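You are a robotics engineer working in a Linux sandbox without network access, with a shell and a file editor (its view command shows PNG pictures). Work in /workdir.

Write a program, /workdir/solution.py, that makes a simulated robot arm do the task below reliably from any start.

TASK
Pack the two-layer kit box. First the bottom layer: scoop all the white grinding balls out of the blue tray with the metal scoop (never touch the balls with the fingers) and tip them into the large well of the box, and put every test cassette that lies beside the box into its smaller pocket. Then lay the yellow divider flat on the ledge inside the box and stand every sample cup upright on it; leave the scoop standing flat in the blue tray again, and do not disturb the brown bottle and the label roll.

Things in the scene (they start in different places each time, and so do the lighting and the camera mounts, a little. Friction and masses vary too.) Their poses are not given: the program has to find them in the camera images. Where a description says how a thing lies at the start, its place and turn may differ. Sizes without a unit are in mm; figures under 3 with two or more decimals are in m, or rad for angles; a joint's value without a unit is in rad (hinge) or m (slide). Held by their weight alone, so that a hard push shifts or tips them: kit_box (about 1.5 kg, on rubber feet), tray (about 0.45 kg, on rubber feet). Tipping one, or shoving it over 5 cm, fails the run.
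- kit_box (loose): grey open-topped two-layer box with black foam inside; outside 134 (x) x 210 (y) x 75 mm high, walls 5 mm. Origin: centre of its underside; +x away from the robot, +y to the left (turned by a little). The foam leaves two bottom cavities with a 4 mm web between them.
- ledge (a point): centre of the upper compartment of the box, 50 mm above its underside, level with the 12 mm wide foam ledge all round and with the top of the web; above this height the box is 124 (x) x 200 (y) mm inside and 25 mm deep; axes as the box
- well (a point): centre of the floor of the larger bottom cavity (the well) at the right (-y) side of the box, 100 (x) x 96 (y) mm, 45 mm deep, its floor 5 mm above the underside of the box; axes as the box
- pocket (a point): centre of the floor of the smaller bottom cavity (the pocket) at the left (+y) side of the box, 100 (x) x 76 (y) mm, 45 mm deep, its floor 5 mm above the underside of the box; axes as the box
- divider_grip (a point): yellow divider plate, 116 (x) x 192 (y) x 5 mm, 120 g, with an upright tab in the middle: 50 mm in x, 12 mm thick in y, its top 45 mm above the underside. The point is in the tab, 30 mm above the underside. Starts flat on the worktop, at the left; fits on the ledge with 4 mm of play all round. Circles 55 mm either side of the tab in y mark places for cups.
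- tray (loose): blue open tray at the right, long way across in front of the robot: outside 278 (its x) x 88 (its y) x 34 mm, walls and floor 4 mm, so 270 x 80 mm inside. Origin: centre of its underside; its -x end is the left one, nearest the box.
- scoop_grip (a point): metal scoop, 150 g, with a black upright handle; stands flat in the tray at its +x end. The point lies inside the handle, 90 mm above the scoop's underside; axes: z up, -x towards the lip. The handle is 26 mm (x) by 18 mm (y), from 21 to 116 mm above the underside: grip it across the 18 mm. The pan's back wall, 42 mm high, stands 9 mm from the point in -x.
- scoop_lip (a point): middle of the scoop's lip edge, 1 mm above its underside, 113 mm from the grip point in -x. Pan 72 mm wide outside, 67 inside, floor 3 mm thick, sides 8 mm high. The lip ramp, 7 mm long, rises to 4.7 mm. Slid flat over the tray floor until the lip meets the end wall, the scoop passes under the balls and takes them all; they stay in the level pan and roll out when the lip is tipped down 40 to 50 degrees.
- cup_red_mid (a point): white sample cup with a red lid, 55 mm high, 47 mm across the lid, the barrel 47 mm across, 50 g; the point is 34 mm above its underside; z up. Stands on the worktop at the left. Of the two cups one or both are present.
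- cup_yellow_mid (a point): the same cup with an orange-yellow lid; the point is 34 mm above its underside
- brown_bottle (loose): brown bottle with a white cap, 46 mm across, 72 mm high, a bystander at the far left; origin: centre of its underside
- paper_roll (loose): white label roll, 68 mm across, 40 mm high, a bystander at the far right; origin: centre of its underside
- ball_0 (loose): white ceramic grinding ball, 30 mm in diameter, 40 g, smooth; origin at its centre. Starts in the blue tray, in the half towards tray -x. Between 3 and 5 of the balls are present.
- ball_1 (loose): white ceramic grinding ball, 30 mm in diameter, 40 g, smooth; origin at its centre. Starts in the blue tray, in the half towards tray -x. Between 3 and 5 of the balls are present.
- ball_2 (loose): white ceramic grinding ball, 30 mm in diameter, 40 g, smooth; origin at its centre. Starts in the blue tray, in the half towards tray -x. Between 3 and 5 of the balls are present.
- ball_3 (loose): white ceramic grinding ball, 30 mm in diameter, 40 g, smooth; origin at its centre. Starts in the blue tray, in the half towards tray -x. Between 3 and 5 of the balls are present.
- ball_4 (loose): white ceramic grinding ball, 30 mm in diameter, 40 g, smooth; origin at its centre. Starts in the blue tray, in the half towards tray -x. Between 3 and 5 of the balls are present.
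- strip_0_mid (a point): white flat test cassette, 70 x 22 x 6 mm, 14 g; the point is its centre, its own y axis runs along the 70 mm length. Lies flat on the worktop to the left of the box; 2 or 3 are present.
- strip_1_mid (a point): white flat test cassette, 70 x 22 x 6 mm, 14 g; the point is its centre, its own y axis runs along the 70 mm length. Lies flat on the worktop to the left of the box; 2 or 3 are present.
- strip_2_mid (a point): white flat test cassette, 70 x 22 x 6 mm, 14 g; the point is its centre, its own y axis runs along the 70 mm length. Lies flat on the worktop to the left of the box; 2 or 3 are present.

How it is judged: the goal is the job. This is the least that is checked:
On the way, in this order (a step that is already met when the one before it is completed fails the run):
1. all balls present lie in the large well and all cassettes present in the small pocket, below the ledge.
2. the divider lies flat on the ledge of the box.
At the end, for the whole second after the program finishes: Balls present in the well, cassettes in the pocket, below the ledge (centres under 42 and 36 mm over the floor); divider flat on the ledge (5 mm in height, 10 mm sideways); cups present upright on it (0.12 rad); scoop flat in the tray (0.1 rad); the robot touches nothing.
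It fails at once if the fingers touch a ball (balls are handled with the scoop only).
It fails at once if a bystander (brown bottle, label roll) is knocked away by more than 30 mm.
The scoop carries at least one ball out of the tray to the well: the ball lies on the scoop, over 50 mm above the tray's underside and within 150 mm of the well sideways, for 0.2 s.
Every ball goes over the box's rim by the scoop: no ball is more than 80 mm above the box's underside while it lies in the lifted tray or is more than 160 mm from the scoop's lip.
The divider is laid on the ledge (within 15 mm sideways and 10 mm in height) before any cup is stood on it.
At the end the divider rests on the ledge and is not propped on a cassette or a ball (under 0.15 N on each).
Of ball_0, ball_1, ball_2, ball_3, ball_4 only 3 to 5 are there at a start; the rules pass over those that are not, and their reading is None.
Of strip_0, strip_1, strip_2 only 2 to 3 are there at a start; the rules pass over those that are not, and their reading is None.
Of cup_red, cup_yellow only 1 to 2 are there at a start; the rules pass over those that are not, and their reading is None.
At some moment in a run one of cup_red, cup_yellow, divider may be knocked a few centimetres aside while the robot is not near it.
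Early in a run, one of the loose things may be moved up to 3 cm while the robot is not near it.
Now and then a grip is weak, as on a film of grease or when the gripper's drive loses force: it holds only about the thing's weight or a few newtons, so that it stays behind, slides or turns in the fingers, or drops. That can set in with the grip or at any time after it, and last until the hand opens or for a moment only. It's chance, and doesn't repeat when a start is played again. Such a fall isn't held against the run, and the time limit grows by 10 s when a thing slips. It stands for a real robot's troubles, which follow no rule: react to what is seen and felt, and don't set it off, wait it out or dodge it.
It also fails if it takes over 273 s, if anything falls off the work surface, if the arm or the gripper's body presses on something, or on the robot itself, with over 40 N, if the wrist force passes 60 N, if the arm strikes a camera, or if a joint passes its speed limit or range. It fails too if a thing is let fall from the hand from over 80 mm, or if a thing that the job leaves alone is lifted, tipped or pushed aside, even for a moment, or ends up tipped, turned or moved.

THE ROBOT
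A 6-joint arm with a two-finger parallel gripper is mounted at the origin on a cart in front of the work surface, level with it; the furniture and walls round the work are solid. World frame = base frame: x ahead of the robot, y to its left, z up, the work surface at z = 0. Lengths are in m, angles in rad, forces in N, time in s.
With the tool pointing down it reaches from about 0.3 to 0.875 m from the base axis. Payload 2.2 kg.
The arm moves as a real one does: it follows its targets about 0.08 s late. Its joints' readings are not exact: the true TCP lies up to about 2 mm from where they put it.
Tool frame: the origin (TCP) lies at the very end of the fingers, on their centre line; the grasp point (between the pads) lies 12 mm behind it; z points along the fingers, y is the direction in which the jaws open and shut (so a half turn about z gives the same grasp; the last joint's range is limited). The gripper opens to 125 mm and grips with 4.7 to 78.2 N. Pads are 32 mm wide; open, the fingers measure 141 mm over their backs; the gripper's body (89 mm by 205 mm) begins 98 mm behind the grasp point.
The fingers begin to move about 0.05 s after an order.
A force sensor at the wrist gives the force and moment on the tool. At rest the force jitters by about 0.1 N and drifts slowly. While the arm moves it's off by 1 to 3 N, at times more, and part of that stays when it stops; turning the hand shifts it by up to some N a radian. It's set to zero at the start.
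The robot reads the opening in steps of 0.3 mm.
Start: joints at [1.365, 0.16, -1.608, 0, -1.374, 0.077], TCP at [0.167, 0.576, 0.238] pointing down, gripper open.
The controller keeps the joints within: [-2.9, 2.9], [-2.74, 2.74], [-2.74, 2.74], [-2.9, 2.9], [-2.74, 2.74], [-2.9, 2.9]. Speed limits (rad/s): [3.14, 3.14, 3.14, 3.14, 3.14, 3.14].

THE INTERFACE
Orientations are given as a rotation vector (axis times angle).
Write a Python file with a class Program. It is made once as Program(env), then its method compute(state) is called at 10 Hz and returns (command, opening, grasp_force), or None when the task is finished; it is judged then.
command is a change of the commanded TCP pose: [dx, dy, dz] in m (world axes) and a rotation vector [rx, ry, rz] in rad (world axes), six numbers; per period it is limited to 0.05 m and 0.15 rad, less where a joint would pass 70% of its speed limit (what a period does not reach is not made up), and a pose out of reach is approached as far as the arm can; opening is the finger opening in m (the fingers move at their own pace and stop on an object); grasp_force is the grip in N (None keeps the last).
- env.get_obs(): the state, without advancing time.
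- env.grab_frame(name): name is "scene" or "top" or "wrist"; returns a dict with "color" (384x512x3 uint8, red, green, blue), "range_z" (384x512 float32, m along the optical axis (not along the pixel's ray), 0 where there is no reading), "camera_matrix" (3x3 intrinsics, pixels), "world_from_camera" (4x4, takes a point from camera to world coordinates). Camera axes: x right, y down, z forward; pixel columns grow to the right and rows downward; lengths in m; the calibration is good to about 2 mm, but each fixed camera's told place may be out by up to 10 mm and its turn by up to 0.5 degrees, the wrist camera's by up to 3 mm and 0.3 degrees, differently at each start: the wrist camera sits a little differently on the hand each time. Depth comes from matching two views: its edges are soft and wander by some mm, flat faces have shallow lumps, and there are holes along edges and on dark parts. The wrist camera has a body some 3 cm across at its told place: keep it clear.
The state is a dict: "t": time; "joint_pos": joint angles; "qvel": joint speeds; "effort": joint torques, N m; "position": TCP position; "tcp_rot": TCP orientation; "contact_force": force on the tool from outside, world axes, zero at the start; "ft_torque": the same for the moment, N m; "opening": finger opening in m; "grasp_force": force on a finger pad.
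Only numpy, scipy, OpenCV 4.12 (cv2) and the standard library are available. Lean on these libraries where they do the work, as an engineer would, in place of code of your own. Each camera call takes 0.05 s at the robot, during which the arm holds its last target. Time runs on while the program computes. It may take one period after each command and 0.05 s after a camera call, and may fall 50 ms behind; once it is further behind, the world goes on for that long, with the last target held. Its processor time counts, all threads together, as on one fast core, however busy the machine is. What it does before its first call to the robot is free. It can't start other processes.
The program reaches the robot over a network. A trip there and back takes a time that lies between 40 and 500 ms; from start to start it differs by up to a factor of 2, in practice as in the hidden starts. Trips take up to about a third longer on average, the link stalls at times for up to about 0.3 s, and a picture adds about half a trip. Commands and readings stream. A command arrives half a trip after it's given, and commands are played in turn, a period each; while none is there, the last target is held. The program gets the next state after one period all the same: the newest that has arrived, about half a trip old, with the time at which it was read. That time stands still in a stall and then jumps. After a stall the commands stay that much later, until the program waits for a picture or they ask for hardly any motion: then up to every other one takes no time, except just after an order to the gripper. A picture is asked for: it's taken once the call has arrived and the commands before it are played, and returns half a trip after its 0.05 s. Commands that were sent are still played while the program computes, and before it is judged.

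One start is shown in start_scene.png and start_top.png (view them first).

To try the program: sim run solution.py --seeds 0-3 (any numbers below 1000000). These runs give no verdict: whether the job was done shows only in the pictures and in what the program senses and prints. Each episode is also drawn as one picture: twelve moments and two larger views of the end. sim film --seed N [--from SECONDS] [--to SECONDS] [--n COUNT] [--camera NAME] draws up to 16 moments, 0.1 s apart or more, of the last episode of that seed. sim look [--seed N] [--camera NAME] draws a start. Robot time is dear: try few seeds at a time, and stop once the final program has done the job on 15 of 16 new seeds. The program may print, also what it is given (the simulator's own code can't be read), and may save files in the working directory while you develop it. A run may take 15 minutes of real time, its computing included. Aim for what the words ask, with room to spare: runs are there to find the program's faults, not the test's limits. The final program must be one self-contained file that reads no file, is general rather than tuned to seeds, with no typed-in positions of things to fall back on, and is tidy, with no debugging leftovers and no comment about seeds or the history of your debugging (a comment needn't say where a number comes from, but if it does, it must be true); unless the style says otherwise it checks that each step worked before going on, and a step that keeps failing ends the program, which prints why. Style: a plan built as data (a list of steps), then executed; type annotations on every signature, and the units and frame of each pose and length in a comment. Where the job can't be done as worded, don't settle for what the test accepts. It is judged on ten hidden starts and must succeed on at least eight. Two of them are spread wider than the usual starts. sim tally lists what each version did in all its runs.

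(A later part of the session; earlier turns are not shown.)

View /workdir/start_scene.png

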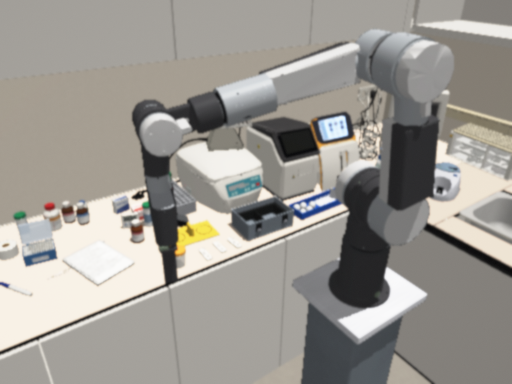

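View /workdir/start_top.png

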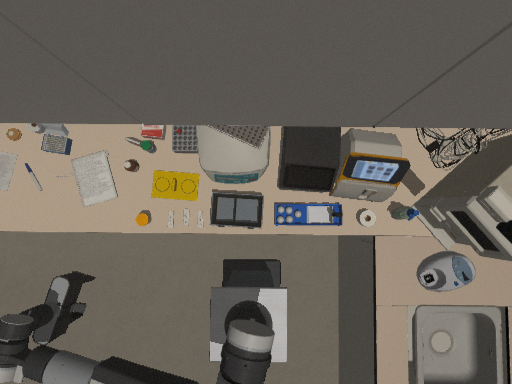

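```bash
cd /workdir; cat solution.py | sed -n 1,620p
```

```bash
cd /workdir; sed -n 620,1300p solution.py | head -c 29000
```

```text
"""Pack the two-layer kit box: cassettes and balls below, then the divider and the cups.

Units are m, rad, N and s throughout. A pose is a 4x4 matrix that takes points from a thing's own
frame to the world (robot base) frame, unless its comment names another frame. The tool frame has
its origin at the fingertips, z along the fingers, y along the jaws and the camera on its +x side.
"""
from __future__ import annotations

from dataclasses import dataclass, replace
from functools import partial
from itertools import product
from typing import Any, Callable, Generator, Iterable, Sequence

import cv2
import numpy as np
from scipy import ndimage
from scipy.optimize import least_squares
from scipy.spatial import cKDTree
from scipy.spatial.transform import Rotation

cv2.setNumThreads(1)

Array = np.ndarray
Pose = np.ndarray
Command = tuple[Array, float, float]
Motion = Generator[Command, None, Any]

# Kit box, m in the box frame (origin at the centre of its underside).
BOX_HALF = np.array([0.067, 0.105])
BOX_RIM, BOX_LEDGE, BOX_FLOOR = 0.075, 0.050, 0.005
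UPPER_HALF = np.array([0.062, 0.100])
WELL_Y, WELL_HALF = -0.040, np.array([0.050, 0.048])
POCKET_Y, POCKET_HALF = 0.050, np.array([0.050, 0.038])
# Tray, m in the tray frame (origin at the centre of its underside, -x end nearest the box).
TRAY_HALF, TRAY_INNER_HALF = np.array([0.139, 0.044]), np.array([0.135, 0.040])
TRAY_RIM, TRAY_FLOOR = 0.034, 0.004
# Scoop, m in the scoop frame (origin on its underside below the handle, -x towards the lip).
HANDLE_SIZE, HANDLE_TOP = np.array([0.026, 0.018]), 0.116
LIP_X, HEEL_X, PAN_HALF_WIDTH, PAN_FLOOR = -0.113, -0.009, 0.036, 0.003
# Divider, m in its own frame (origin at the centre of its underside).
DIVIDER_HALF, DIVIDER_THICKNESS = np.array([0.058, 0.096]), 0.005
TAB_LENGTH, TAB_THICKNESS, TAB_TOP, CUP_PLACE_Y = 0.050, 0.012, 0.045, 0.055
# Small things, m.
CASSETTE_LENGTH, CASSETTE_WIDTH, CASSETTE_HEIGHT = 0.070, 0.022, 0.006
CUP_RADIUS, CUP_HEIGHT = 0.0235, 0.068  # the height is to the top of the lid, as the camera reads it
CUP_GRIP_Z = 0.016  # fingertips above a held cup's underside
BALL_RADIUS = 0.015
# Hand, m in the tool frame.
MAX_OPENING, PAD_HALF_WIDTH, FINGER_THICKNESS = 0.125, 0.016, 0.008
GRASP_DEPTH = 0.012
CAMERA_X, WRIST_BACK = 0.0844, 0.37
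HAND_BLOCKS = (  # opposite corners
    ((-0.0445, -0.1025, -0.33), (0.0445, 0.1025, -0.110)),  # gripper body
    ((0.0, -0.02, -0.33), (0.105, 0.02, -0.185)),  # camera
    ((-0.07, -0.07, -0.45), (0.07, 0.07, -0.30)),  # wrist
)

PERIOD = 0.1  # s between commands
SOFT_EDGES = 0.018  # m by which blurred depth edges enlarge the outline of a tall thing
WANTED_CLEARANCE = 0.010  # m between the hand and anything it is not to touch
LOOK_HEIGHT = 0.16  # m, world z of the fingertips for a close look
CARRY_HEIGHT = 0.105  # m, world z of a carried thing's underside
NEAR_EDGE, SAFELY_IN = 0.06, 0.085  # m from the bench's edge to the centre of a cup
SKIM = 0.0004  # m by which the sliding scoop is held off the tray's floor
TOUCH_FORCE, COLLISION_FORCE = 3.0, 25.0  # N
CROSSING_HEIGHT = 0.135  # m, least world z of the fingertips when crossing the bench
# Fingertip places (m, world frame) from which the camera covers the bench.
LEFT_FRONT, LEFT_BACK = (0.40, 0.40, 0.27), (0.485, 0.37, 0.31)
MIDDLE, RIGHT, FAR_RIGHT = (0.465, 0.04, 0.31), (0.445, -0.27, 0.31), (0.42, -0.45, 0.31)


class StepFailed(Exception):
    """A step did not work; the message says why."""


# ------------------------------------------------------------------------------------- geometry


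def make_pose(position: Sequence[float] = (0, 0, 0), yaw: float = 0.0, pitch: float = 0.0) -> Pose:
    """A pose at position (m), turned by yaw about z and then by pitch about its own y (rad)."""
    pose = np.eye(4)
    pose[:3, :3] = Rotation.from_euler("ZY", [yaw, pitch]).as_matrix()
    pose[:3, 3] = position
    return pose


def hand_pose(position: Sequence[float], yaw: float, lean: float = 0.0) -> Pose:
    """Tool pointing down, its x axis at yaw; a positive lean tips it away from its camera side."""
    return make_pose(position, yaw, -lean) @ np.diag([1.0, -1.0, -1.0, 1.0])


def shifted(pose: Pose, offset: Sequence[float]) -> Pose:
    """The pose moved by offset (m, axes of the frame the pose is given in)."""
    return make_pose(offset) @ pose


def at_height(pose: Pose, height: float) -> Pose:
    """The pose moved up or down to a height (m, world z)."""
    return shifted(pose, (0, 0, height - pose[2, 3]))


def transform(pose: Pose, points: Array) -> Array:
    """Points (m) taken from the pose's own frame to its parent frame."""
    return points @ pose[:3, :3].T + pose[:3, 3]


def local(pose: Pose, points: Array) -> Array:
    """Points (m) taken from the pose's parent frame to its own frame."""
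    return (points - pose[:3, 3]) @ pose[:3, :3]


def yaw_of(pose: Pose) -> float:
    """Heading of the pose's x axis (rad)."""
    return float(np.arctan2(pose[1, 0], pose[0, 0]))


def tilt_of(pose: Pose) -> float:
    """Angle between the pose's z axis and the vertical (rad)."""
    return float(np.arccos(np.clip(pose[2, 2], -1.0, 1.0)))


def nearest_half_turn(yaw: float, reference: float) -> float:
    """The heading equal to yaw up to half turns that lies closest to the reference (rad)."""
    return reference + (yaw - reference + np.pi / 2) % np.pi - np.pi / 2


def turn_between(start: Pose, end: Pose) -> Array:
    """Rotation vector from start to end (rad, world axes)."""
    return Rotation.from_matrix(end[:3, :3] @ start[:3, :3].T).as_rotvec()


def blend(start: Pose, end: Pose, share: float) -> Pose:
    """The pose a share (0 to 1) of the way from start to end."""
    pose = make_pose(start[:3, 3] + share * (end[:3, 3] - start[:3, 3]))
    pose[:3, :3] = Rotation.from_rotvec(share * turn_between(start, end)).as_matrix() @ start[:3, :3]
    return pose


def block_distance(points: Array, low: Sequence[float], high: Sequence[float]) -> Array:
    """Signed distance (m) of points from an axis-aligned block, negative inside."""
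    excess = np.maximum(np.asarray(low) - points, points - np.asarray(high))
    return np.linalg.norm(np.maximum(excess, 0), axis=-1) + np.minimum(excess.max(axis=-1), 0)


def slab_distance(points: Array, half: Array, bottom: float, top: float, y: float = 0.0) -> Array:
    """Signed distance (m) of points from a block with half sizes in x and y, centred on (0, y)."""
    return block_distance(points, (-half[0], y - half[1], bottom), (half[0], y + half[1], top))


def box_distance(points: Array) -> Array:
    """Signed distance (m) of points (box frame) from the empty kit box."""
    return np.max([slab_distance(points, BOX_HALF, -1.0, BOX_RIM),
                   -slab_distance(points, UPPER_HALF, BOX_LEDGE, 1.0),
                   -slab_distance(points, WELL_HALF, BOX_FLOOR, 1.0, WELL_Y),
                   -slab_distance(points, POCKET_HALF, BOX_FLOOR, 1.0, POCKET_Y)], axis=0)


def box_surface(box: Pose) -> Array:
    """World points (m) on the rim, the ledge and the floors of the kit box."""
    grid = np.array(np.meshgrid(np.arange(-0.066, 0.067, 0.002), np.arange(-0.104, 0.105, 0.002),
                                (BOX_FLOOR, BOX_LEDGE, BOX_RIM))).reshape(3, -1).T
    return transform(box, grid[np.abs(box_distance(grid)) < 1e-6])


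def inside(points: Array, half: Array, y: float = 0.0) -> Array:
    """Which points (m) lie over a rectangle with these half sizes, centred on (0, y)."""
    return (np.abs(points[..., 0]) < half[0]) & (np.abs(points[..., 1] - y) < half[1])


def thinned(points: Array, cell: float) -> Array:
    """One of the points for every occupied cube of side cell (m), strays left out."""
    keys = np.floor(points / cell).astype(np.int64) @ np.array([1, 1 << 20, 1 << 40])
    points = points[np.unique(keys, return_index=True)[1]]
    return points[cKDTree(points).query_ball_point(points, 2 * cell, return_length=True) > 4]


def fit_plane(points: Array, heights: Iterable[float], bands: Sequence[float]) -> Array:
    """(a, b, c) of the plane z = a x + b y + c that most points lie on.

    It is grown from level planes at the given heights through narrowing bands (m).
    """
    design = np.c_[points[:, :2], np.ones(len(points))]
    fits = []
    for height in heights:
        plane = np.array([0.0, 0.0, height])
        for band in bands:
            near = np.abs(design @ plane - points[:, 2]) < band
            if near.sum() >= 50:
                plane = np.linalg.lstsq(design[near], points[near, 2], rcond=None)[0]
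        fits.append((int(near.sum()), plane))
    return max(fits, key=lambda fit: fit[0])[1]


def plane_turn(plane: Array) -> Array:
    """The smallest rotation matrix that takes the vertical to the plane's normal."""
    return Rotation.align_vectors([[-plane[0], -plane[1], 1.0]], [[0.0, 0.0, 1.0]])[0].as_matrix()


@dataclass
class Outline:
    """Smallest rectangle round some points: centre (m), heading of its long side (rad), sides (m)."""

    centre: Array
    yaw: float
    length: float
    width: float

    @staticmethod
    def around(points: Array) -> Outline:
        centre, (a, b), degrees = cv2.minAreaRect(points[:, :2].astype(np.float32) * 1000)
        yaw = np.radians(degrees) + (0.0 if a >= b else np.pi / 2)
        return Outline(np.array(centre) / 1000, float(yaw), max(a, b) / 1000, min(a, b) / 1000)

    def matches(self, length: float, width: float, tolerance: float) -> bool:
        return abs(self.length - length) < tolerance and abs(self.width - width) < tolerance


# ----------------------------------------------------------------------------------- perception


def pixel_rays(frame: dict) -> Array:
    """Each pixel's ray in the camera frame, scaled to 1 along the optical axis."""
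    rows, columns = np.indices(frame["range_z"].shape)
    return np.dstack([columns, rows, np.ones_like(rows)]) @ np.linalg.inv(frame["camera_matrix"]).T


def camera_mount(frame: dict, tool: Pose, opening: float) -> Pose:
    """Pose of the wrist camera in the tool frame, corrected by where it sees the open fingers."""
    mount = np.linalg.inv(tool) @ frame["world_from_camera"]
    depth = frame["range_z"]
    points = transform(mount, pixel_rays(frame) * depth[..., None])[depth > 0]
    x, y, z = points[(points[:, 2] > -0.055) & (points[:, 2] < -0.015)].T
    beyond_pad = np.abs(y) - opening / 2
    on_pad = (np.abs(x) < 0.008) & (np.abs(beyond_pad) < 0.006)
    pads = [y[on_pad & (side * y > 0)] for side in (1, -1)]
    if min(map(len, pads)) < 30:
        raise StepFailed("the wrist camera does not see the fingers")
    error_y = (np.median(pads[0]) + np.median(pads[1])) / 2
    beyond_pad = np.abs(y - error_y) - opening / 2
    on_edge = (np.abs(x - PAD_HALF_WIDTH) < 0.007) & (beyond_pad > 0.002) & (beyond_pad < 0.006)
    return shifted(mount, (PAD_HALF_WIDTH - np.median(x[on_edge]), -error_y, 0))


class View:
    """A wrist picture as world points (m), levelled so that the worktop lies at z = 0."""

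    def __init__(self, frame: dict, tool: Pose, mount: Pose) -> None:
        """tool: world pose of the tool; mount: pose of the camera in the tool frame."""
        self.frame = frame
        depth = frame["range_z"]
        filled = np.where(depth > 0, depth, cv2.medianBlur(depth, 5))
        rays = pixel_rays(frame)
        in_tool = transform(mount, rays * filled[..., None])
        hand = (filled > 0) & (in_tool[..., 2] < 0.004) & (np.abs(in_tool[..., 0]) < 0.05)
        self.seen = filled > 0
        self.clear = self.seen & ~grown(hand & (np.abs(in_tool[..., 1]) < 0.11), 8)
        relief = cv2.morphologyEx(cv2.medianBlur(filled, 3), cv2.MORPH_GRADIENT, np.ones((5, 5)))
        self.smooth = self.seen & (relief < 0.009)

        points = transform(tool, in_tool)[self.clear & self.smooth][::7]
        plane = fit_plane(points[np.abs(points[:, 2]) < 0.015], np.linspace(-0.006, 0.006, 5),
                          (0.002, 0.002, 0.0015, 0.0015, 0.0012))
        if np.abs(plane[:2]).max() > 0.02:  # too little worktop in sight to level by
            plane = np.zeros(3)
        self.tool = at_height(tool, tool[2, 3] - plane @ [tool[0, 3], tool[1, 3], 1.0])
        self.tool[:3, :3] = plane_turn(plane).T @ tool[:3, :3]
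        self.camera = self.tool @ mount
        self.rays = rays @ self.camera[:3, :3].T
        self.points = transform(self.tool, in_tool)
        self.height = self.points[..., 2]
        self.colour = frame["color"]

        hue, saturation, value = cv2.split(cv2.cvtColor(frame["color"], cv2.COLOR_RGB2HSV))
        vivid = (saturation > 130) & (value > 30)
        self.red = vivid & ((hue < 8) | (hue > 170))
        self.yellow = vivid & (hue >= 12) & (hue < 40)
        self.blue = (saturation > 100) & (value > 15) & (hue > 98) & (hue < 125)
        self.pale = (saturation < 90) & (value > 50)

    def on_plane(self, mask: Array, plane: Pose) -> Array:
        """Where the rays of the masked pixels meet the xy plane of a pose (m, in its frame)."""
        origin = local(plane, self.camera[:3, 3])
        rays = self.rays[mask] @ plane[:3, :3]
        return origin - rays * (origin[2] / rays[:, 2:])

    def between(self, low: float, high: float) -> Array:
        """Pixels that show something other than the hand between two heights (m, world z)."""
        return self.clear & (self.height > low) & (self.height < high)


def grown(mask: Array, pixels: int) -> Array:
    """The mask widened by some pixels."""
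    return cv2.dilate(mask.astype(np.uint8), np.ones((2 * pixels + 1,) * 2, np.uint8)) > 0


def blobs(mask: Array, min_pixels: int, trim: int = 1) -> list[Array]:
    """Connected parts of a mask, largest first, after trimming off threads and specks."""
    kernel = np.ones((2 * trim + 1,) * 2, np.uint8)
    trimmed = cv2.morphologyEx(mask.astype(np.uint8), cv2.MORPH_OPEN, kernel)
    _, labels, stats, _ = cv2.connectedComponentsWithStats(trimmed, connectivity=4)
    areas = stats[1:, cv2.CC_STAT_AREA]
    return [labels == i + 1 for i in np.argsort(-areas) if areas[i] >= min_pixels]


def overhead_points(frame: dict) -> Array:
    """World points (m) on what hangs above the bench, from a picture of the fixed top camera."""
    depth = frame["range_z"]
    steady = cv2.morphologyEx(depth, cv2.MORPH_GRADIENT, np.ones((3, 3))) < 0.05
    points = transform(frame["world_from_camera"], pixel_rays(frame) * depth[..., None])[steady & (depth > 0)]
    above_bench = (points[:, 0] > LEFT_BACK[0]) & (points[:, 2] > 0.5) & (points[:, 2] < 0.85)
    return thinned(points[above_bench], 0.015)


def fit_bench_edge(views: Sequence[View]) -> tuple[Array, float]:
    """The bench's front edge as (a, b) of x = a + b y (m, world frame), and the hand's twist.

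    The straight edge is fitted across views taken along it. What slant is left within each view
    is the angle (rad, about tool z) by which the hand is turned from where the joints put it.
    """
    rows = []
    for view in views:
        top = view.between(-0.004, 0.004)
< truncated lines 323-326 >
... y, y - view.camera[1, 3]])
    if sum(len(row) > 50 for row in rows) < 2:
        raise StepFailed("the edge of the bench is not in sight")
    x, design = np.hsplit(np.vstack(rows), [1])
    fit = least_squares(lambda line: design @ line - x[:, 0], [np.median(x), 0, 0],
                        loss="cauchy", f_scale=0.0015)
    return fit.x[:2], float(-fit.x[2])


def find_box(view: View) -> Pose | None:
    """World pose of the kit box: its outline first, then a fit of its shape to the depth points."""
    for blob in blobs(view.between(0.04, 0.085) & ~view.red, 2000):
        outline = Outline.around(view.points[blob])
        if not outline.matches(*(2 * BOX_HALF[::-1] + SOFT_EDGES), 0.028):
            continue
        points = view.points[blob & ~view.yellow & (view.height < BOX_RIM - 0.004)]
        points = points[::max(1, len(points) // 3000)]

        def misfit(guess: Array) -> Array:
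            return box_distance(local(make_pose((*guess[:2], 0), guess[2]), points))

        start = [*outline.centre, nearest_half_turn(outline.yaw + np.pi / 2, 0.0)]
        x, y, yaw = least_squares(misfit, start, loss="cauchy", f_scale=0.0015,
                                  x_scale=[1, 1, 10], max_nfev=25).x
        return make_pose((x, y, 0), yaw)
    return None


def find_tray(view: View) -> Pose | None:
    """World pose of the tray, from the blue outline of its rim."""
    mask = view.blue & view.between(-0.005, 0.06)
    for blob in blobs(grown(mask, 3), 1500):
        outline = Outline.around(view.on_plane(blob & mask, make_pose((0, 0, TRAY_RIM))))
        if outline.matches(*(2 * TRAY_HALF), 0.015):
            return make_pose((*outline.centre, 0), nearest_half_turn(outline.yaw, -np.pi / 2))
    return None


def find_scoop(view: View, tray: Pose) -> Pose | None:
    """World pose of the scoop standing in the tray, from the top of its handle."""
    top = TRAY_FLOOR + HANDLE_TOP
    mask = view.between(top - 0.012, top + 0.008) & inside(local(tray, view.points), TRAY_HALF)
    for blob in blobs(cv2.morphologyEx(mask.astype(np.uint8), cv2.MORPH_CLOSE, np.ones((5, 5))), 60):
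        outline = Outline.around(view.on_plane(blob, make_pose((0, 0, top))))
        if outline.matches(*HANDLE_SIZE, 0.012):
            return make_pose((*outline.centre, TRAY_FLOOR), yaw_of(tray))
    return None


def find_divider(view: View) -> Pose | None:
    """World pose of the divider, from the yellow outline of its plate."""
    plate = view.yellow & view.clear & view.smooth & (view.height < BOX_RIM + 0.015)
    for blob in blobs(grown(plate, 4), 4000):
        points = view.points[blob & plate][::5]
        plane = fit_plane(points, [np.median(points[:, 2])], (0.02, 0.01, 0.004, 0.002))
        face = make_pose((0, 0, plane[2]))
        face[:3, :3] = plane_turn(plane)
        on_face = plate & blob & (np.abs(local(face, view.points)[..., 2]) < 0.003)
        face_parts = blobs(view.yellow & grown(on_face, 5), 1500)
        if not face_parts:
            continue
        outline = Outline.around(view.on_plane(np.any(face_parts, axis=0), face))
        if outline.matches(*(2 * DIVIDER_HALF[::-1]), 0.012):
            yaw = nearest_half_turn(outline.yaw + np.pi / 2, 0.0)
            return face @ make_pose((*outline.centre, -DIVIDER_THICKNESS), yaw)
    return None


def find_cups(view: View, base: float) -> list[Pose]:
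    """World poses (origin on the underside) of the cups that stand at height base (m)."""
    level = view.between(base + CUP_HEIGHT - 0.009, base + CUP_HEIGHT + 0.009)
    cups = []
    for blob in blobs(view.red & level, 250, trim=2) + blobs(view.yellow & level, 250, trim=2):
        lid = float(np.percentile(view.height[blob], 70))
        top = blob & (view.height > lid - 0.005)
        outline = Outline.around(view.on_plane(top, make_pose((0, 0, lid))))
        if outline.matches(2 * CUP_RADIUS - 0.002, 2 * CUP_RADIUS - 0.002, 0.009):
            cups.append(make_pose((*outline.centre, lid - CUP_HEIGHT)))
    return cups


def find_fallen_cups(view: View, box: Pose) -> list[Pose]:
    """World poses (origin at the centre, x towards the lid) of cups lying on the bench or divider."""
    in_box = local(box, view.points)
    on_divider = inside(in_box, BOX_HALF + 0.025) & (view.height > BOX_RIM)
    height = view.height - on_divider * (BOX_LEDGE + DIVIDER_THICKNESS)
    tab = inside(in_box, np.array([TAB_LENGTH, TAB_THICKNESS]) / 2 + 0.005)
    on_cup = on_divider | ~inside(in_box, BOX_HALF + 0.003)
    level = view.clear & on_cup & ~tab & (in_box[..., 1] > -BOX_HALF[1] - 0.025) & (height > 0.03) & (height < 0.075)
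    cups = []
    for barrel in blobs(level & view.pale & view.smooth, 300, trim=2):
        lid = level & (view.red | view.yellow) & grown(barrel, 12)
        if lid.sum() < 60 or not Outline.around(view.points[barrel]).matches(0.05, 0.036, 0.015):
            continue
        middle = view.points[barrel].mean(axis=0)
        x, y, z = (view.points[barrel] - middle).T
        surface = np.linalg.lstsq(np.c_[x * x, x * y, y * y, x, y, np.ones_like(x)], z, rcond=None)[0]
        curvature = [[surface[0], surface[1] / 2], [surface[1] / 2, surface[2]]]
        axis = np.linalg.eigh(curvature)[1][:, 1]  # the direction it does not curve in
        axis *= np.sign(axis @ (view.points[lid].mean(axis=0) - middle)[:2])
        top = make_pose(middle + (0, 0, surface[5]), np.arctan2(axis[1], axis[0]), -np.arctan(surface[3:5] @ axis))
        cups.append(top @ make_pose((0.006, 0, 0.001 - CUP_RADIUS)))
    return cups


def find_cassettes(view: View, box: Pose) -> list[Pose]:
    """World poses (origin on the underside, x along the length) of cassettes not in the pocket."""
    in_box = local(box, view.points)
    proud = np.minimum(view.height, box_distance(in_box))
    packed = inside(in_box, POCKET_HALF + 0.004, POCKET_Y) & (view.height < BOX_LEDGE - 0.012)
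    in_range = (in_box[..., 1] > -BOX_HALF[1]) & (view.height < 0.09)  # not on the tray's side
    mask = view.clear & view.smooth & in_range & ~packed & (proud > CASSETTE_HEIGHT / 2)
    mask = cv2.morphologyEx((mask & view.pale).astype(np.uint8), cv2.MORPH_CLOSE, np.ones((3, 3)))
    cassettes = []
    for blob in blobs(mask, 250, trim=2):
        cropped = blob[:2].any() or blob[-2:].any() or blob[:, :2].any() or blob[:, -2:].any()
        points = view.points[blob & view.smooth]
        outline = Outline.around(points)
        bottom = max(0.0, float(np.median(points[:, 2])) - CASSETTE_HEIGHT)
        if cropped or not 0.048 < outline.length < 0.16 or not 0.012 < outline.width < 0.11:
            continue
        if outline.length < 0.082 and outline.width < 0.032:
            axis = np.linalg.eigh(np.cov(points[:, :2].T))[1][:, 1]
            cassettes.append(make_pose((*points[:, :2].mean(axis=0), bottom), np.arctan2(*axis[::-1])))
        elif bottom < 0.002:
            cassettes += split_cassettes(points, outline.centre)
    return cassettes


def find_leaning_cassettes(view: View, box: Pose) -> list[Pose]:
    """World poses of cassettes propped up in or against the box.

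    The origin is on the upper part of the cassette and x runs down its slope.
    """
    in_box = local(box, view.points)
    near = inside(in_box, BOX_HALF + (0.0, 0.03), 0.03)
    sloping = near & view.smooth & (view.height > 0.027) & (box_distance(in_box) > 0.003)
    above_ledge = inside(in_box, UPPER_HALF - 0.009) & (view.height > BOX_LEDGE + 0.006)
    cassettes = []
    for blob in blobs((sloping | above_ledge) & view.clear & view.pale, 120, trim=2):
        points = view.points[blob]
        normal = np.linalg.eigh(np.cov(points.T))[1][:, 0]
        normal *= np.sign(normal[2])
        if normal[2] < np.cos(0.3):
            cassettes.append(make_pose(points.mean(axis=0), np.arctan2(normal[1], normal[0]), np.arccos(normal[2])))
    return cassettes


def split_cassettes(points: Array, centre: Array) -> list[Pose]:
    """World poses of touching cassettes, matched one at a time to the world points (m) on them."""
    cell, reach = 0.001, 130
    patch = np.zeros((2 * reach, 2 * reach), np.uint8)
    columns, rows = ((points[:, :2] - centre) / cell + reach).astype(int).T
    patch[rows, columns] = 1
    patch = cv2.morphologyEx(patch, cv2.MORPH_CLOSE, np.ones((5, 5))).astype(np.float32)
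    half = np.array([CASSETTE_LENGTH, CASSETTE_WIDTH]) / 2
    offsets = np.dstack([*np.mgrid[-45:46, -45:46][::-1] * cell, np.zeros((91, 91))])
    templates = {}
    for yaw in np.radians(np.arange(0, 180, 4)):
        turned = local(make_pose(yaw=yaw), offsets)
        templates[yaw] = (1.5 * inside(turned, half) - 0.5 * inside(turned, half + 0.004)).astype(np.float32)
    cassettes = []
    while True:
        peaks = {yaw: cv2.minMaxLoc(cv2.matchTemplate(patch, template, cv2.TM_CCORR))
                 for yaw, template in templates.items()}
        yaw = max(peaks, key=lambda angle: peaks[angle][1])
        _, score, _, (column, row) = peaks[yaw]
        if score < 0.62 * CASSETTE_LENGTH * CASSETTE_WIDTH / cell ** 2:
            return cassettes
        patch[row:row + 91, column:column + 91][templates[yaw] > 0] = 0
        cassettes.append(make_pose((*(centre + (np.array([column, row]) + 45 - reach) * cell), 0), yaw))


def find_balls(view: View, region: Array) -> Array:
    """World centres (m) of the balls whose tops lie in a region of the picture."""
    usable = view.clear & view.pale & view.smooth
    weight = cv2.GaussianBlur(usable.astype(np.float32), (0, 0), 2)
    height = cv2.GaussianBlur(np.where(usable, view.height, 0).astype(np.float32), (0, 0), 2)
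    height = np.where(weight > 0.7, height / np.maximum(weight, 0.7), 0)
    peaks = region & (height > 0.024) & (height == ndimage.maximum_filter(height, 11))
    centres: list[Array] = []
    for row, column in np.argwhere(peaks):
        window = np.s_[max(row - 25, 0):row + 26, max(column - 25, 0):column + 26]
        points = view.points[window][view.seen[window] & view.pale[window]]
        top = np.array([*view.points[row, column, :2], height[row, column]])
        cap = points[np.linalg.norm(points - top, axis=1) < 0.012]
        if len(cap) < 40 or np.linalg.eigvalsh(np.cov(cap[:, :2].T))[0] < 0.004 ** 2:
            continue
        fit = least_squares(lambda c: np.linalg.norm(cap - c, axis=1) - BALL_RADIUS,
                            top - (0, 0, BALL_RADIUS), max_nfev=8)
        flatness = np.linalg.eigvalsh(np.cov(cap.T))[0] ** 0.5
        roundness = np.sqrt(np.mean(fit.fun ** 2))
        if roundness < min(0.0012, flatness) and all(np.linalg.norm(fit.x - c) > 0.02 for c in centres):
            centres.append(fit.x)
    return np.reshape(centres, (-1, 3))


def pan_floor(view: View, scoop: Pose, balls: Array) -> Array:
    """World points (m) seen where the floor of the scoop's pan is expected, balls left out."""
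    expected = view.on_plane(view.seen, scoop @ make_pose((0, 0, PAN_FLOOR)))
    over_pan = inside(expected - ((LIP_X + HEEL_X) / 2, 0, 0), np.array([0.046, 0.028]))
    points = view.points[view.seen][over_pan & (view.clear & view.smooth & view.pale)[view.seen]]
    for centre in balls:
        points = points[np.linalg.norm(points - centre, axis=1) > BALL_RADIUS + 0.006]
    return points


def reseated(thing: Pose, face: Array, face_z: float, pivot: Array) -> Pose:
    """World pose of a held thing after it has turned about the pivot or slid in the fingers.

    face: world points (m) on its flat upper face, which lies face_z (m) above its origin.
    """
    if len(face) < 150:
        raise StepFailed("the thing in the hand is not where it was gripped")
    face, pivot = local(thing, face), local(thing, pivot)
    plane = fit_plane(face, [np.median(face[:, 2])], (0.04, 0.015, 0.006, 0.003, 0.002))
    moved = np.eye(4)
    moved[:3, :3] = plane_turn(plane)
    moved[:3, 3] = pivot - moved[:3, :3] @ pivot
    slide = local(moved, np.array([0.0, 0.0, plane[2]]))[2] - face_z
    return thing @ moved @ make_pose((0, 0, slide))


def hold_as_seen(view: View, hold: Pose, face: Array, face_z: float, tolerance: float) -> Pose:
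    """Pose of the tool in the frame of the thing it holds: hold, unless the thing has slipped.

    face and face_z are as for reseated; tolerance is the turn (rad) that does not yet count.
    """
    expected = view.tool @ np.linalg.inv(hold)
    seen = reseated(expected, face, face_z, transform(view.tool, np.array([0.0, 0.0, -GRASP_DEPTH])))
    slip = np.linalg.inv(expected) @ seen
    slipped = tilt_of(slip) > tolerance or abs(slip[2, 3]) > 0.004
    return np.linalg.inv(seen) @ view.tool if slipped else hold


def nearest(things: Sequence[Pose], place: Pose, reach: float = np.inf) -> Pose | None:
    """The thing closest to a place, if any lies within reach (m)."""
    near = [thing for thing in things if gap(thing, place) < reach]
    return min(near, key=partial(gap, place), default=None)


def gap(first: Pose, second: Pose) -> float:
    """Horizontal distance (m) between two poses."""
    return float(np.linalg.norm(first[:2, 3] - second[:2, 3]))


def required(thing: Pose | None, name: str) -> Pose:
    """The pose of a thing that has to have been found."""
    if thing is None:
        raise StepFailed(f"{name} is not in sight")
    return thing


# ------------------------------------------------------------------------------------ clearance


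@dataclass
class Grasp:
    """A way to hold a thing."""

    tool: Pose  # world pose of the tool as the fingers close
    opening: float  # m, between the pads on the way in
    width: float  # m, between the pads when holding
    force: float  # N
    room: float = WANTED_CLEARANCE  # m, clearance of the hand on the way in


def clearance(obstacles: Array, tools: Iterable[Pose], opening: float) -> float:
    """Least distance (m) from the hand, at any of the tool poses, to the obstacle points.

    The fingers are placed more exactly than the bulky parts and so count as 6 mm further off.
    """
    least = 0.05
    for tool in tools:
        points = local(tool, obstacles)
        points = points[(np.abs(points[:, :2]) < 0.14).all(axis=1) & (points[:, 2] < 0.03)]
        if len(points):
            points[:, 1] = np.abs(points[:, 1])
            fingers = block_distance(points, (-PAD_HALF_WIDTH, 0, -0.11),
                                     (PAD_HALF_WIDTH, opening / 2 + FINGER_THICKNESS, 0))
            least = min(least, fingers.min() + 0.006,
                        *(block_distance(points, *block).min() for block in HAND_BLOCKS))
    return least


def along(path: Sequence[Pose]) -> list[Pose]:
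    """Poses about 15 mm or 0.15 rad apart along a path of straight legs."""
    poses = [path[0]]
    for start, end in zip(path, path[1:]):
        steps = max(np.linalg.norm(end[:3, 3] - start[:3, 3]) / 0.015,
                    np.linalg.norm(turn_between(start, end)) / 0.15)
        poses += [blend(start, end, share) for share in np.linspace(0, 1, int(steps) + 2)[1:]]
    return poses
```

```text

def nearby_offsets(reach: float) -> list[Array]:
    """Horizontal offsets (m, world axes) on a grid out to reach, the shortest first."""
    steps = np.arange(-reach, reach + 0.001, 0.015).round(6)
    return sorted((np.array([x, y, 0.0]) for x, y in product(steps, steps)), key=np.linalg.norm)


def roomiest(options: Iterable[Any], room: Callable[[Any], float], purpose: str,
             wanted: float = WANTED_CLEARANCE) -> Any:
    """The first option with the wanted clearance (m), or else the one with the most."""
    best, best_room = None, 0.002
    for option in options:
        option_room = room(option)
        if option_room >= wanted:
            return option
        if option_room > best_room:
            best, best_room = option, option_room
    if best is None:
        raise StepFailed(f"there is no room to {purpose}")
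    return best


def roomiest_grasp(options: Iterable[Grasp], obstacles: Array, name: str) -> Grasp:
    """The first grasp that keeps the hand well clear of the obstacle points, or the best."""
    measured = (replace(grasp, room=clearance(obstacles, [grasp.tool], grasp.opening)) for grasp in options)
    return roomiest(measured, lambda grasp: grasp.room, f"grip {name}")


def cassette_grasps(cassette: Pose, width: float, lean: float = 0.0) -> list[Grasp]:
    """Grasps across a cassette's width or length (m), the centred ones first.

    The lowest corner of the fingers is 1 mm off the surface. Where the hand is off centre along
    the jaws, the fingers draw the cassette in as they close.
    """
    yaw = nearest_half_turn(yaw_of(cassette) + (np.pi / 2 if width == CASSETTE_LENGTH else 0), 0.1)
    yaws = [a for a in (yaw, yaw - np.pi, yaw + np.pi) if -1.9 < a < 2.3]  # within the last joint's range
    draws = [(0, 0.022), (0, 0.012), *((y, 2 * abs(y) + 0.014) for y in (0.012, -0.012, 0.035, -0.035))]
    slides = [0.009 * np.sign(lean)] if lean else [0, 0.013, -0.013]
    height = 0.001 + PAD_HALF_WIDTH * abs(np.sin(lean))
    return [Grasp(make_pose(cassette[:3, 3], a) @ hand_pose((x, y, height), 0.0, lean), width + play, width, 20.0)
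            for (y, play), x, a in product(draws, slides, yaws) if width + play < MAX_OPENING]


# --------------------------------------------------------------------------------------- motion


class Arm:
    """Motions as generators that yield one command per period."""

    def __init__(self, state: dict) -> None:
        self.state = state
        self.twist = np.eye(4)  # true tool pose in the frame of the tool pose that is read
        self.target = self.tool  # world pose the commands so far add up to
        self.opening = MAX_OPENING  # m, commanded
        self.force = 20.0  # N, commanded grip
        self.held: Grasp | None = None

    @property
    def tool(self) -> Pose:
        """World pose of the tool as last read."""
        pose = make_pose(self.state["position"])
        pose[:3, :3] = Rotation.from_rotvec(self.state["tcp_rot"]).as_matrix()
        return pose @ self.twist

    def correct_twist(self, angle: float) -> None:
        """Take the hand to be turned by a further angle (rad, about tool z) from its readings."""
        self.twist, self.target = self.twist @ make_pose(yaw=angle), self.target @ make_pose(yaw=angle)

    def step_to(self, pose: Pose) -> Motion:
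        """One period; fails if the fingers have closed on the place of the thing they held."""
        command = np.r_[pose[:3, 3] - self.target[:3, 3], turn_between(self.target, pose)]
        self.target = pose
        yield command, self.opening, self.force
        if self.held and self.state["opening"] < self.held.width - 0.006:
            self.held = None
            raise StepFailed("it slipped out of the fingers")

    def wait(self, periods: int) -> Motion:
        for _ in range(periods):
            yield from self.step_to(self.target)

    def settle(self) -> Motion:
        """Wait until the readings show the arm at rest at its target."""
        yield from self.wait(2)
        for _ in range(12):
            arrived = np.linalg.norm(self.state["position"] - self.target[:3, 3]) < 0.003
            if arrived and np.abs(self.state["qvel"]).max() < 0.02:
                return
            yield from self.wait(1)

    def rest(self) -> Motion:
        """Settle in free space and take out the drift between the commands and the readings."""
        yield from self.settle()
        if np.abs(self.state["qvel"]).max() < 0.02:
            self.target = blend(self.target, self.tool, 0.6)

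    def follow(self, path: Sequence[Pose], speed: float = 0.3, turn_rate: float = 1.2) -> Motion:
        """Move through world poses (m/s, rad/s), with eased ends and slightly rounded corners."""
        start = self.target
        knots = np.array([np.r_[pose[:3, 3], turn_between(start, pose)] for pose in [start, *path]])
        legs = np.diff(knots, axis=0)
        seconds = np.maximum(np.linalg.norm(legs[:, :3], axis=1) / speed,
                             np.linalg.norm(legs[:, 3:], axis=1) / turn_rate)
        times = np.r_[0, np.cumsum(seconds + 1e-6)]
        ticks = np.arange(0, times[-1] + 3 * PERIOD, PERIOD)
        track = np.column_stack([np.interp(ticks, times, column) for column in knots.T])
        track = ndimage.uniform_filter1d(track, 3, axis=0, mode="nearest", origin=1)
        free = self.state["contact_force"]
        for point in track[1:]:
            pose = make_pose(point[:3])
            pose[:3, :3] = Rotation.from_rotvec(point[3:]).as_matrix() @ start[:3, :3]
            yield from self.step_to(pose)
            load = self.state["contact_force"]
            if np.linalg.norm(load - free) > COLLISION_FORCE and np.linalg.norm(load) > COLLISION_FORCE:
                yield from self.back_away(load - free)
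                raise StepFailed("the hand ran into something")

    def back_away(self, push: Array) -> Motion:
        """Return the target to where the arm was stopped and give way to the push (N, world)."""
        goal = shifted(self.tool, 0.004 * push / np.linalg.norm(push))
        for pose in along([self.target, goal])[1:]:
            yield from self.step_to(pose)
        yield from self.settle()

    def feel(self, goal: Pose, speed: float = 0.008) -> Motion:
        """Creep towards a world pose; on contact stop, ease off the pressure and return True."""
        yield from self.settle()
        start, free, read_at = self.target, self.state["contact_force"], self.state["t"]
        way = goal[:3, 3] - start[:3, 3]
        distance = np.linalg.norm(way)
        shares = [*np.linspace(0, 1, int(distance / (speed * PERIOD)) + 2)[1:], 1, 1, 1, 1]

        def pressure() -> float:
            return (free - self.state["contact_force"]) @ way / distance

        while shares:
            fresh, read_at = self.state["t"] > read_at, self.state["t"]
            yield from self.step_to(blend(start, goal, shares.pop(0)) if fresh else self.target)
            if pressure() > TOUCH_FORCE:
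                reached = (self.state["position"] - start[:3, 3]) @ way / distance
                for back in (0.0008, 0.0015, 0.0022, 0.003):
                    yield from self.step_to(blend(start, goal, (reached - back) / distance))
                    yield from self.wait(5)
                    if pressure() < TOUCH_FORCE:
                        break
                return True
        return False

    def firmly(self, motion: Motion) -> Motion:
        """Run a motion, but fail as soon as the pads lose most of their force."""
        for command in motion:
            yield command
            if self.state["grasp_force"] < self.force / 2:
                raise StepFailed("the grip has gone weak")

    def grip(self, grasp: Grasp) -> Motion:
        """Close the fingers and confirm that they hold something of the expected width."""
        self.opening, self.force = 0.0, grasp.force
        yield from self.wait(3)
        for _ in range(15):
            before, read_at = self.state["opening"], self.state["t"]
            yield from self.wait(1)
            still = self.state["t"] > read_at and abs(self.state["opening"] - before) < 0.0005
            if still and before < grasp.opening - 0.003:
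                break
        if abs(self.state["opening"] - grasp.width) > 0.0055:
            found = self.state["opening"]
            yield from self.open(grasp.opening)
            raise StepFailed(f"the fingers closed to {found * 1000:.0f} mm")
        self.held = grasp

    def open(self, opening: float) -> Motion:
        """Let go, opening the fingers to a width (m)."""
        self.held, self.opening = None, opening
        for _ in range(15):
            yield from self.wait(1)
            if self.state["opening"] > opening - 0.002:
                return

    def rise(self, height: float) -> Motion:
        """Go straight up to at least a height (m, world z), slowly at first to keep the line."""
        for level, speed in ((min(height, self.target[2, 3] + 0.045), 0.07), (height, 0.2)):
            if self.target[2, 3] < level:
                yield from self.follow([at_height(self.target, level)], speed)


# ------------------------------------------------------------------------------------- the job


class Packer:
    """The actions and checks of the job, and what is known of the bench (world poses)."""

    def __init__(self, env: Any, arm: Arm) -> None:
        self.env, self.arm = env, arm
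        self.told_mount = np.eye(4)  # camera in the tool frame, as reported
        self.mount: Pose | None = None  # camera in the tool frame, corrected
        self.tall = np.zeros((0, 3))  # m, world points on things taller than the box
        self.edge = np.zeros(2)  # the bench's front edge: x = edge[0] + edge[1] y, m
        self.box = self.tray = self.divider = np.eye(4)
        self.cassettes: list[Pose] = []  # still to be packed
        self.leaning: list[Pose] = []  # cassettes propped up in or against the box
        self.cups: list[Pose] = []  # still on the worktop
        self.stood: list[Pose] = []  # cups on the divider
        self.fallen: list[Pose] = []  # cups on their sides
        self.cup_spots: list[Pose] = []  # where the cups first stood
        self.ball_count = self.cup_count = 0

    # Looking

    def picture(self) -> Motion:
        """Come to rest and return the wrist camera's view."""
        yield from self.arm.rest()
        frame = self.env.grab_frame("wrist")
        if self.mount is None:
            tool = self.arm.tool
            self.told_mount = np.linalg.inv(tool) @ frame["world_from_camera"]
            mount = camera_mount(frame, tool, self.arm.state["opening"])
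            self.mount = shifted(mount, (0, 0, tool[2, 3] - View(frame, tool, mount).tool[2, 3]))
        return self.view_of(frame)

    def view_of(self, frame: dict) -> View:
        """A wrist picture, placed in the world with the corrections known so far."""
        tool = frame["world_from_camera"] @ np.linalg.inv(self.told_mount) @ self.arm.twist
        return View(frame, tool, self.mount)

    def look_at(self, thing: Pose, height: float = LOOK_HEIGHT, yaw: float = 0.0) -> Motion:
        """Return the view from straight above a thing, the fingertips at a height (m, world z)."""
        self.arm.opening = MAX_OPENING
        tool = hand_pose((*thing[:2, 3], height), yaw) @ make_pose((-CAMERA_X, 0, 0))
        yield from self.arm.follow(self.route(tool))
        return (yield from self.picture())

    def sweep(self, points: Sequence[Sequence[float]]) -> Motion:
        """Return the views from some of the survey points."""
        self.arm.opening = MAX_OPENING
        views = []
        for point in points:
            yield from self.arm.follow(self.route(hand_pose(point, 0.0)), speed=0.35)
            views.append((yield from self.picture()))
        return views

    def note_loose_things(self, views: Sequence[View]) -> None:
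        """List the cassettes and cups still to be packed, those nearest the bench's edge first."""
        def distinct(things: list[Pose]) -> list[Pose]:
            kept = [thing for i, thing in enumerate(things) if nearest(things[:i], thing, 0.018) is None]
            return sorted(kept, key=lambda thing: thing[0, 3])

        self.cassettes = distinct([c for view in views for c in find_cassettes(view, self.box)])
        self.cups = distinct([cup for view in views for cup in find_cups(view, 0.0)])
        self.fallen = distinct([cup for view in views for cup in find_fallen_cups(view, self.box)])
        self.cup_count = max(self.cup_count, len(self.cups) + len(self.stood))

    def survey(self) -> Motion:
        """Find everything roughly and map the tall things the hand has to stay clear of."""
        overhead = overhead_points(self.env.grab_frame("top"))
        views = yield from self.sweep([LEFT_FRONT, LEFT_BACK, MIDDLE, RIGHT, FAR_RIGHT])
        self.edge, twist = fit_bench_edge(views[1:4])
        self.arm.correct_twist(twist)
        front, left, middle, right, _ = views = [self.view_of(view.frame) for view in views]
        self.box = required(find_box(middle), "the box")
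        self.tray = required(find_tray(right), "the tray")
        self.divider = required(find_divider(left), "the divider")
        self.note_loose_things([front, left, middle])
        self.cup_spots = list(self.cups)
        tall = np.vstack([view.points[view.between(BOX_RIM + 0.01, 0.45)] for view in views])
        handle = inside(local(self.tray, tall), TRAY_HALF + (0.08, -0.01)) & (tall[:, 2] < 0.135)
        self.tall = np.vstack([thinned(tall[~handle], 0.005), overhead])
        if not self.cassettes or not self.cups:
            raise StepFailed("no cassette or no cup is in sight")

    def inset(self, thing: Pose) -> float:
        """How far (m) a thing is from the bench's front edge."""
        return thing[0, 3] - self.edge @ (1.0, thing[1, 3])

    # Handling

    def route(self, goal: Pose, height: float = 0.0) -> list[Pose]:
        """Tool poses to a goal: up, across at a height (m, world z) or more, and down.

        It crosses nearer the robot, or higher, where the tall things call for that.
        """
        start = self.arm.target
        lowest = max(height, CROSSING_HEIGHT, goal[2, 3])
        level = max(lowest, start[2, 3])
        near_x = min(start[0, 3], goal[0, 3])
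        options = [[at_height(goal, level), goal]] if start[2, 3] > LOOK_HEIGHT - 0.005 else []
        for z in (level, lowest, level + 0.05, level + 0.1):
            up, over = at_height(start, z), at_height(goal, z)
            options.append([up, over, goal])
            for back in (0.0, 0.04):
                corners = [shifted(pose, (near_x - back - pose[0, 3], 0, 0)) for pose in (up, over)]
                options.append([up, *corners, over, goal])
        room = partial(clearance, self.tall, opening=self.arm.opening)
        wanted = min(2 * WANTED_CLEARANCE, room([start, goal]) - 0.001)
        return roomiest(options, lambda path: room(along([start, *path])), "move the hand", wanted)

    def surroundings(self, view: View, thing: Pose, half: Array, top: float) -> Array:
        """World points (m) near a thing, without those of the thing itself (half sizes, top in m)."""
        raised = view.between(thing[2, 3] + 0.004, 0.45)
        relative = local(thing, view.points)
        own = inside(relative, half) & (relative[..., 2] < top)
        blurred_edge = grown(own & raised & (relative[..., 2] > top / 2), 10) & (relative[..., 2] < top)
        near = inside(relative, np.array([0.2, 0.2]))
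        return np.vstack([self.tall, thinned(view.points[raised & near & ~own & ~blurred_edge], 0.003)])

    def approach(self, grasp: Grasp, stop_short: float = 0.0) -> Motion:
        """Bring the open fingers down to a grasp, or to stop_short (m) above it."""
        self.arm.opening = grasp.opening
        above = at_height(grasp.tool, max(grasp.tool[2, 3] + 0.06, BOX_RIM + 0.025))
        goal = shifted(grasp.tool, (0, 0, stop_short))
        yield from self.arm.follow(self.route(above), speed=0.25)
        yield from self.arm.settle()
        if grasp.room >= WANTED_CLEARANCE:
            yield from self.arm.follow([goal], speed=0.1)
        elif (yield from self.arm.feel(goal, speed=0.015)) and self.arm.target[2, 3] > goal[2, 3] + 0.003:
            raise StepFailed("the hand was stopped on its way in")
        yield from self.arm.settle()

    def take(self, grasp: Grasp) -> Motion:
        """Close on a thing and ease it off its support; fails if the grip does not hold."""
        yield from self.arm.grip(grasp)
        yield from self.arm.firmly(self.arm.follow([shifted(self.arm.target, (0, 0, 0.008))], speed=0.04))
        yield from self.arm.firmly(self.arm.settle())

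    def lower(self, tool: Pose, creep: float) -> Motion:
        """Set the held thing down, by touch over the last stretch (creep, m).

        tool: the tool's world pose when it is down. Returns False if it is stopped too high.
        """
        yield from self.arm.follow([shifted(tool, (0, 0, creep))], speed=0.07)
        yield from self.arm.feel(shifted(tool, (0, 0, -0.005)))
        return self.arm.target[2, 3] < tool[2, 3] + 0.011

    def insert(self, tool: Pose, depth: float, nudges: Sequence[Sequence[float]]) -> Motion:
        """Lower the held thing between walls that stand depth (m) high, and let go.

        tool: the tool's world pose when it is down; nudges: world offsets (m) to try in turn
        if it catches on the rim.
        """
        for nudge in [(0, 0, 0), *nudges]:
            yield from self.arm.follow([shifted(tool, np.add(nudge, (0, 0, depth + 0.007)))], speed=0.07)
            yield from self.arm.rest()
            if (yield from self.lower(shifted(tool, nudge), depth + 0.007)):
                yield from self.release(self.arm.held.opening)
                return
            yield from self.arm.follow([at_height(self.arm.target, tool[2, 3] + depth + 0.007)], speed=0.05)
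        raise StepFailed("it keeps catching on the rim")

    def place(self, tool: Pose, opening: float) -> Motion:
        """Set the held thing down where the tool has this world pose, and open to a width (m)."""
        if not (yield from self.lower(tool, 0.014)):
            raise StepFailed("it was stopped before it was down")
        yield from self.release(opening)

    def set_aside(self, offset: Array) -> Motion:
        """Carry the thing just taken low over the bench by a world offset (m) and set it down."""
        grasp = self.arm.held
        lifted = shifted(grasp.tool, (0, 0, 0.012))
        yield from self.arm.follow([lifted, shifted(lifted, offset)], speed=0.07)
        yield from self.place(shifted(grasp.tool, offset), grasp.opening)

    def release(self, opening: float) -> Motion:
        """Open the fingers to a width (m) and lift the hand clear."""
        yield from self.arm.open(opening)
        yield from self.arm.rise(LOOK_HEIGHT)

    def put_back(self) -> Motion:
        """Return the held thing to where it was taken from, feeling for the worktop early."""
        grasp = self.arm.held
        if np.linalg.norm((self.arm.target - grasp.tool)[:3, 3]) > 0.015:
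            above = shifted(grasp.tool, (0, 0, 0.04))
            height = grasp.tool[2, 3] + CARRY_HEIGHT + 0.02
            yield from self.arm.follow(self.route(above, height=height), speed=0.12)
        yield from self.arm.feel(shifted(grasp.tool, (0, 0, -0.002)))
        yield from self.arm.open(grasp.opening)

    def recover(self) -> Motion:
        """After a failure: put down what is held and lift the empty hand clear."""
        try:
            if self.arm.held:
                yield from self.put_back()
        except StepFailed as failure:
            print(f"while putting it back: {failure}")
        if not self.arm.held:
            yield from self.arm.rise(LOOK_HEIGHT)

    # Cassettes

    def take_flat(self, grasp: Grasp) -> Motion:
        """Feel for the surface beside a thin thing, then take it with the very fingertips."""
        yield from self.approach(grasp, stop_short=0.005)
        yield from self.arm.feel(shifted(grasp.tool, (0, 0, -0.006)))
        yield from self.take(grasp)

    def free_cassette(self, obstacles: Array, cassette: Pose) -> Motion:
        """Move a hemmed-in cassette to the nearest place with room; return its new world pose."""
        ways = product((0.0, 0.25, 0.4, -0.25), (CASSETTE_LENGTH, CASSETTE_WIDTH))
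        options = [grasp for lean, width in ways for grasp in cassette_grasps(cassette, width, lean)]
        grasp = roomiest_grasp([g for g in options if g.opening < g.width + 0.04], obstacles, "a cassette")
        lifted = shifted(grasp.tool, (0, 0, 0.012))
        half = np.array([CASSETTE_LENGTH, CASSETTE_WIDTH]) / 2

        def room(offset: Array) -> float:
            moved = shifted(cassette, offset)
            next_grasp = cassette_grasps(moved, CASSETTE_WIDTH)[0]
            way = along([lifted, shifted(lifted, offset), shifted(grasp.tool, offset)])[1:]
            return min(slab_distance(local(moved, obstacles), half, 0, 0.1).min() + 0.004,
                       clearance(obstacles, [next_grasp.tool], next_grasp.opening),
                       clearance(obstacles, way, grasp.opening) + 0.004)

        least_inset = min(self.inset(cassette), NEAR_EDGE)
        offsets = [offset for offset in nearby_offsets(0.09) if self.inset(shifted(cassette, offset)) >= least_inset]
        offset = roomiest(offsets, room, "free a cassette")
        yield from self.take_flat(grasp)
        yield from self.set_aside(offset)
        return shifted(cassette, offset)

    def pack_cassette(self, rough: Pose) -> Motion:
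        """Pick up the cassette near a world pose and lay it on the pile in the pocket."""
        for may_move in (True, False):
            view = yield from self.look_at(rough, max(0.14, rough[2, 3] + 0.11))
            cassette = required(nearest(find_cassettes(view, self.box), rough, 0.06), "the cassette")
            obstacles = self.surroundings(view, cassette, np.array([0.039, 0.014]), 0.03)
            options = cassette_grasps(cassette, CASSETTE_WIDTH)
            if not may_move or any(clearance(obstacles, [g.tool], g.opening) > 0.005 for g in options):
                break
            rough = yield from self.free_cassette(obstacles, cassette)
        grasp = roomiest_grasp(options, obstacles, "a cassette")
        yield from self.take_flat(grasp)

        # The jaws centre it sideways; along its length it stays where it lay.
        overhang = local(grasp.tool, cassette[:3, 3])[0]
        hover = self.box @ hand_pose((-overhang, POCKET_Y, 0.135), 0.0)
        yield from self.arm.follow(self.route(hover), speed=0.25)
        view = yield from self.picture()
        self.box = required(find_box(view), "the box")
        floor = inside(local(self.box, view.points), POCKET_HALF - 0.012, POCKET_Y)
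        heights = view.height[floor & view.clear & view.smooth & (view.height < BOX_LEDGE)]
        pile = max(BOX_FLOOR, np.percentile(heights, 93)) if len(heights) else BOX_LEDGE / 2
        place = self.box @ hand_pose((-overhang, POCKET_Y, pile), 0.0)
        yield from self.arm.follow([at_height(place, BOX_RIM + 0.02), at_height(place, 0.06)], speed=0.15)
        yield from self.place(place, CASSETTE_WIDTH + 0.014)

    def lay_cassette_down(self, cassette: Pose) -> Motion:
        """Lift a leaning cassette and stand its foot at one end of the pocket, so it falls flat."""
        downhill = make_pose(cassette[:3, 3], yaw_of(cassette))
        yaw = nearest_half_turn(yaw_of(cassette), 0.1)
        options = [Grasp(hand_pose(transform(downhill, np.array([x, 0, -depth])), yaw),
                         CASSETTE_WIDTH + play, CASSETTE_WIDTH, 20.0)
                   for play, depth, x in product((0.018, 0.01), (0.014, 0.007), (0, 0.006, 0.012))]
        grasp = roomiest_grasp(options, np.vstack([self.tall, box_surface(self.box)]), "a leaning cassette")
        yield from self.approach(replace(grasp, room=0.0))
        yield from self.take(grasp)

        run = min((cassette[2, 3] - BOX_FLOOR) / np.tan(tilt_of(cassette)), 0.045)  # m to its foot
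        foot = local(grasp.tool, transform(downhill, np.array([run, 0, 0])))[0]
        place = self.box @ hand_pose((np.sign(foot) * 0.032 - foot, POCKET_Y, grasp.tool[2, 3]), 0.0)
        yield from self.arm.rise(0.15)
        yield from self.arm.follow(self.route(at_height(place, 0.15)), speed=0.15)
        yield from self.lower(place, 0.035)
        yield from self.release(grasp.opening)

    def pack_cassettes(self) -> Motion:
        """Lay down any cassette that is propped up, then pack those that lie loose."""
        while self.leaning:
            yield from self.lay_cassette_down(self.leaning.pop(0))
        while self.cassettes:
            yield from self.pack_cassette(self.cassettes.pop(0))

    def cassettes_packed(self) -> Motion:
        """Check: no cassette is left on the bench, outside the pocket or sticking up out of it."""
        left = yield from self.sweep([LEFT_FRONT, LEFT_BACK])
        view = yield from self.look_at(self.box, 0.18)
        self.box = required(find_box(view), "the box")
        self.note_loose_things([view, *left])
        self.leaning = find_leaning_cassettes(view, self.box)
        self.cassettes = [cassette for cassette in self.cassettes if nearest(self.leaning, cassette, 0.025) is None]
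        if self.cassettes or self.leaning:
            raise StepFailed("not every cassette lies down in the pocket")

    # Balls

    def look_at_tray(self) -> Motion:
        """Return the world pose of the scoop and the world centres of the balls in the tray."""
        view = yield from self.look_at(self.tray, 0.2)
        self.tray = required(find_tray(view), "the tray")
        scoop = required(find_scoop(view, self.tray), "the scoop's handle")
        balls = find_balls(view, inside(local(self.tray, view.points), TRAY_INNER_HALF))
        balls = balls[balls[:, 2] < TRAY_FLOOR + PAN_FLOOR + BALL_RADIUS + 0.005]
        seen = reseated(scoop, pan_floor(view, scoop, balls), PAN_FLOOR, scoop[:3, 3])
        if not len(balls) and tilt_of(seen) > 0.06:
            raise StepFailed("the scoop does not stand flat in the tray")
        return scoop, balls

    def scoop_in_tray(self, x: float, lift: float = 0.0, lip_up: float = 0.0) -> Pose:
        """World pose of the scoop on the tray's centre line (m, tray frame), tipped on its heel."""
        heel = make_pose((x + HEEL_X, 0, TRAY_FLOOR + lift), pitch=lip_up)
        return self.tray @ heel @ make_pose((-HEEL_X, 0, 0))

    def scoop_over_well(self, lip_down: float, height: float | None = None) -> Pose:
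        """World pose of the scoop with its lip over the well, tipped by lip_down (rad).

        Unless the lip's height (m) is given, the underside passes just above the box's rim.
        """
        reach = 0.040  # m from the inside of the box's right wall to the lip
        if height is None:
            height = BOX_RIM + 0.008 / np.cos(lip_down) - reach * np.tan(lip_down)
        lip = make_pose((0, reach - UPPER_HALF[1], height), -np.pi / 2, -lip_down)
        return self.box @ lip @ make_pose((-LIP_X, 0, 0))

    def scoop_paths(self) -> dict[str, list[Pose]]:
        """World poses of the scoop for each stage of the round trip."""
        end, home = -TRAY_INNER_HALF[0] - LIP_X, TRAY_INNER_HALF[0] - 0.028
        cradle, high = 0.16, BOX_RIM + 0.012
        return {
            "slide": [self.scoop_in_tray(end + 0.006, SKIM), self.scoop_in_tray(end + 0.0005, SKIM)],
            "cradle": [self.scoop_in_tray(end + 0.004, 0.008, cradle)],
            "lift": [self.scoop_in_tray(end + 0.004, TRAY_RIM, cradle)],
            "carry": [self.scoop_in_tray(end + 0.004, high, cradle),
                      self.scoop_over_well(-cradle, high + 0.02)],
            "pour": [self.scoop_over_well(0.0), self.scoop_over_well(0.2), self.scoop_over_well(0.45)],
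            "drain": [self.scoop_over_well(0.65), self.scoop_over_well(0.8)],
            "return": [self.scoop_over_well(0.45, high), self.scoop_over_well(0.0, high + 0.02),
                       self.scoop_in_tray(end, high + 0.015), self.scoop_in_tray(home, 0.07)],
            "home": [self.scoop_in_tray(home)],
        }

    def scoop_grasp(self, scoop: Pose) -> Grasp:
        """Across the handle's 18 mm, unless the hand's wide side would then meet the instruments
        behind the tray; in that case across its 26 mm, the hand's narrow side towards them."""
        ways = [(np.pi, 0.0, z, HANDLE_SIZE[1]) for z in (0.086, 0.096)]
        ways += [(np.pi / 2, lean, 0.08, HANDLE_SIZE[0]) for lean in (0.0, 0.15, 0.3)]
        options = [Grasp(scoop @ hand_pose((0, 0, z), yaw, lean) @ make_pose((0, 0, GRASP_DEPTH)),
                         width + 0.024, width, 75.0) for yaw, lean, z, width in ways]
        trip = along([scoop, *(pose for path in self.scoop_paths(
```

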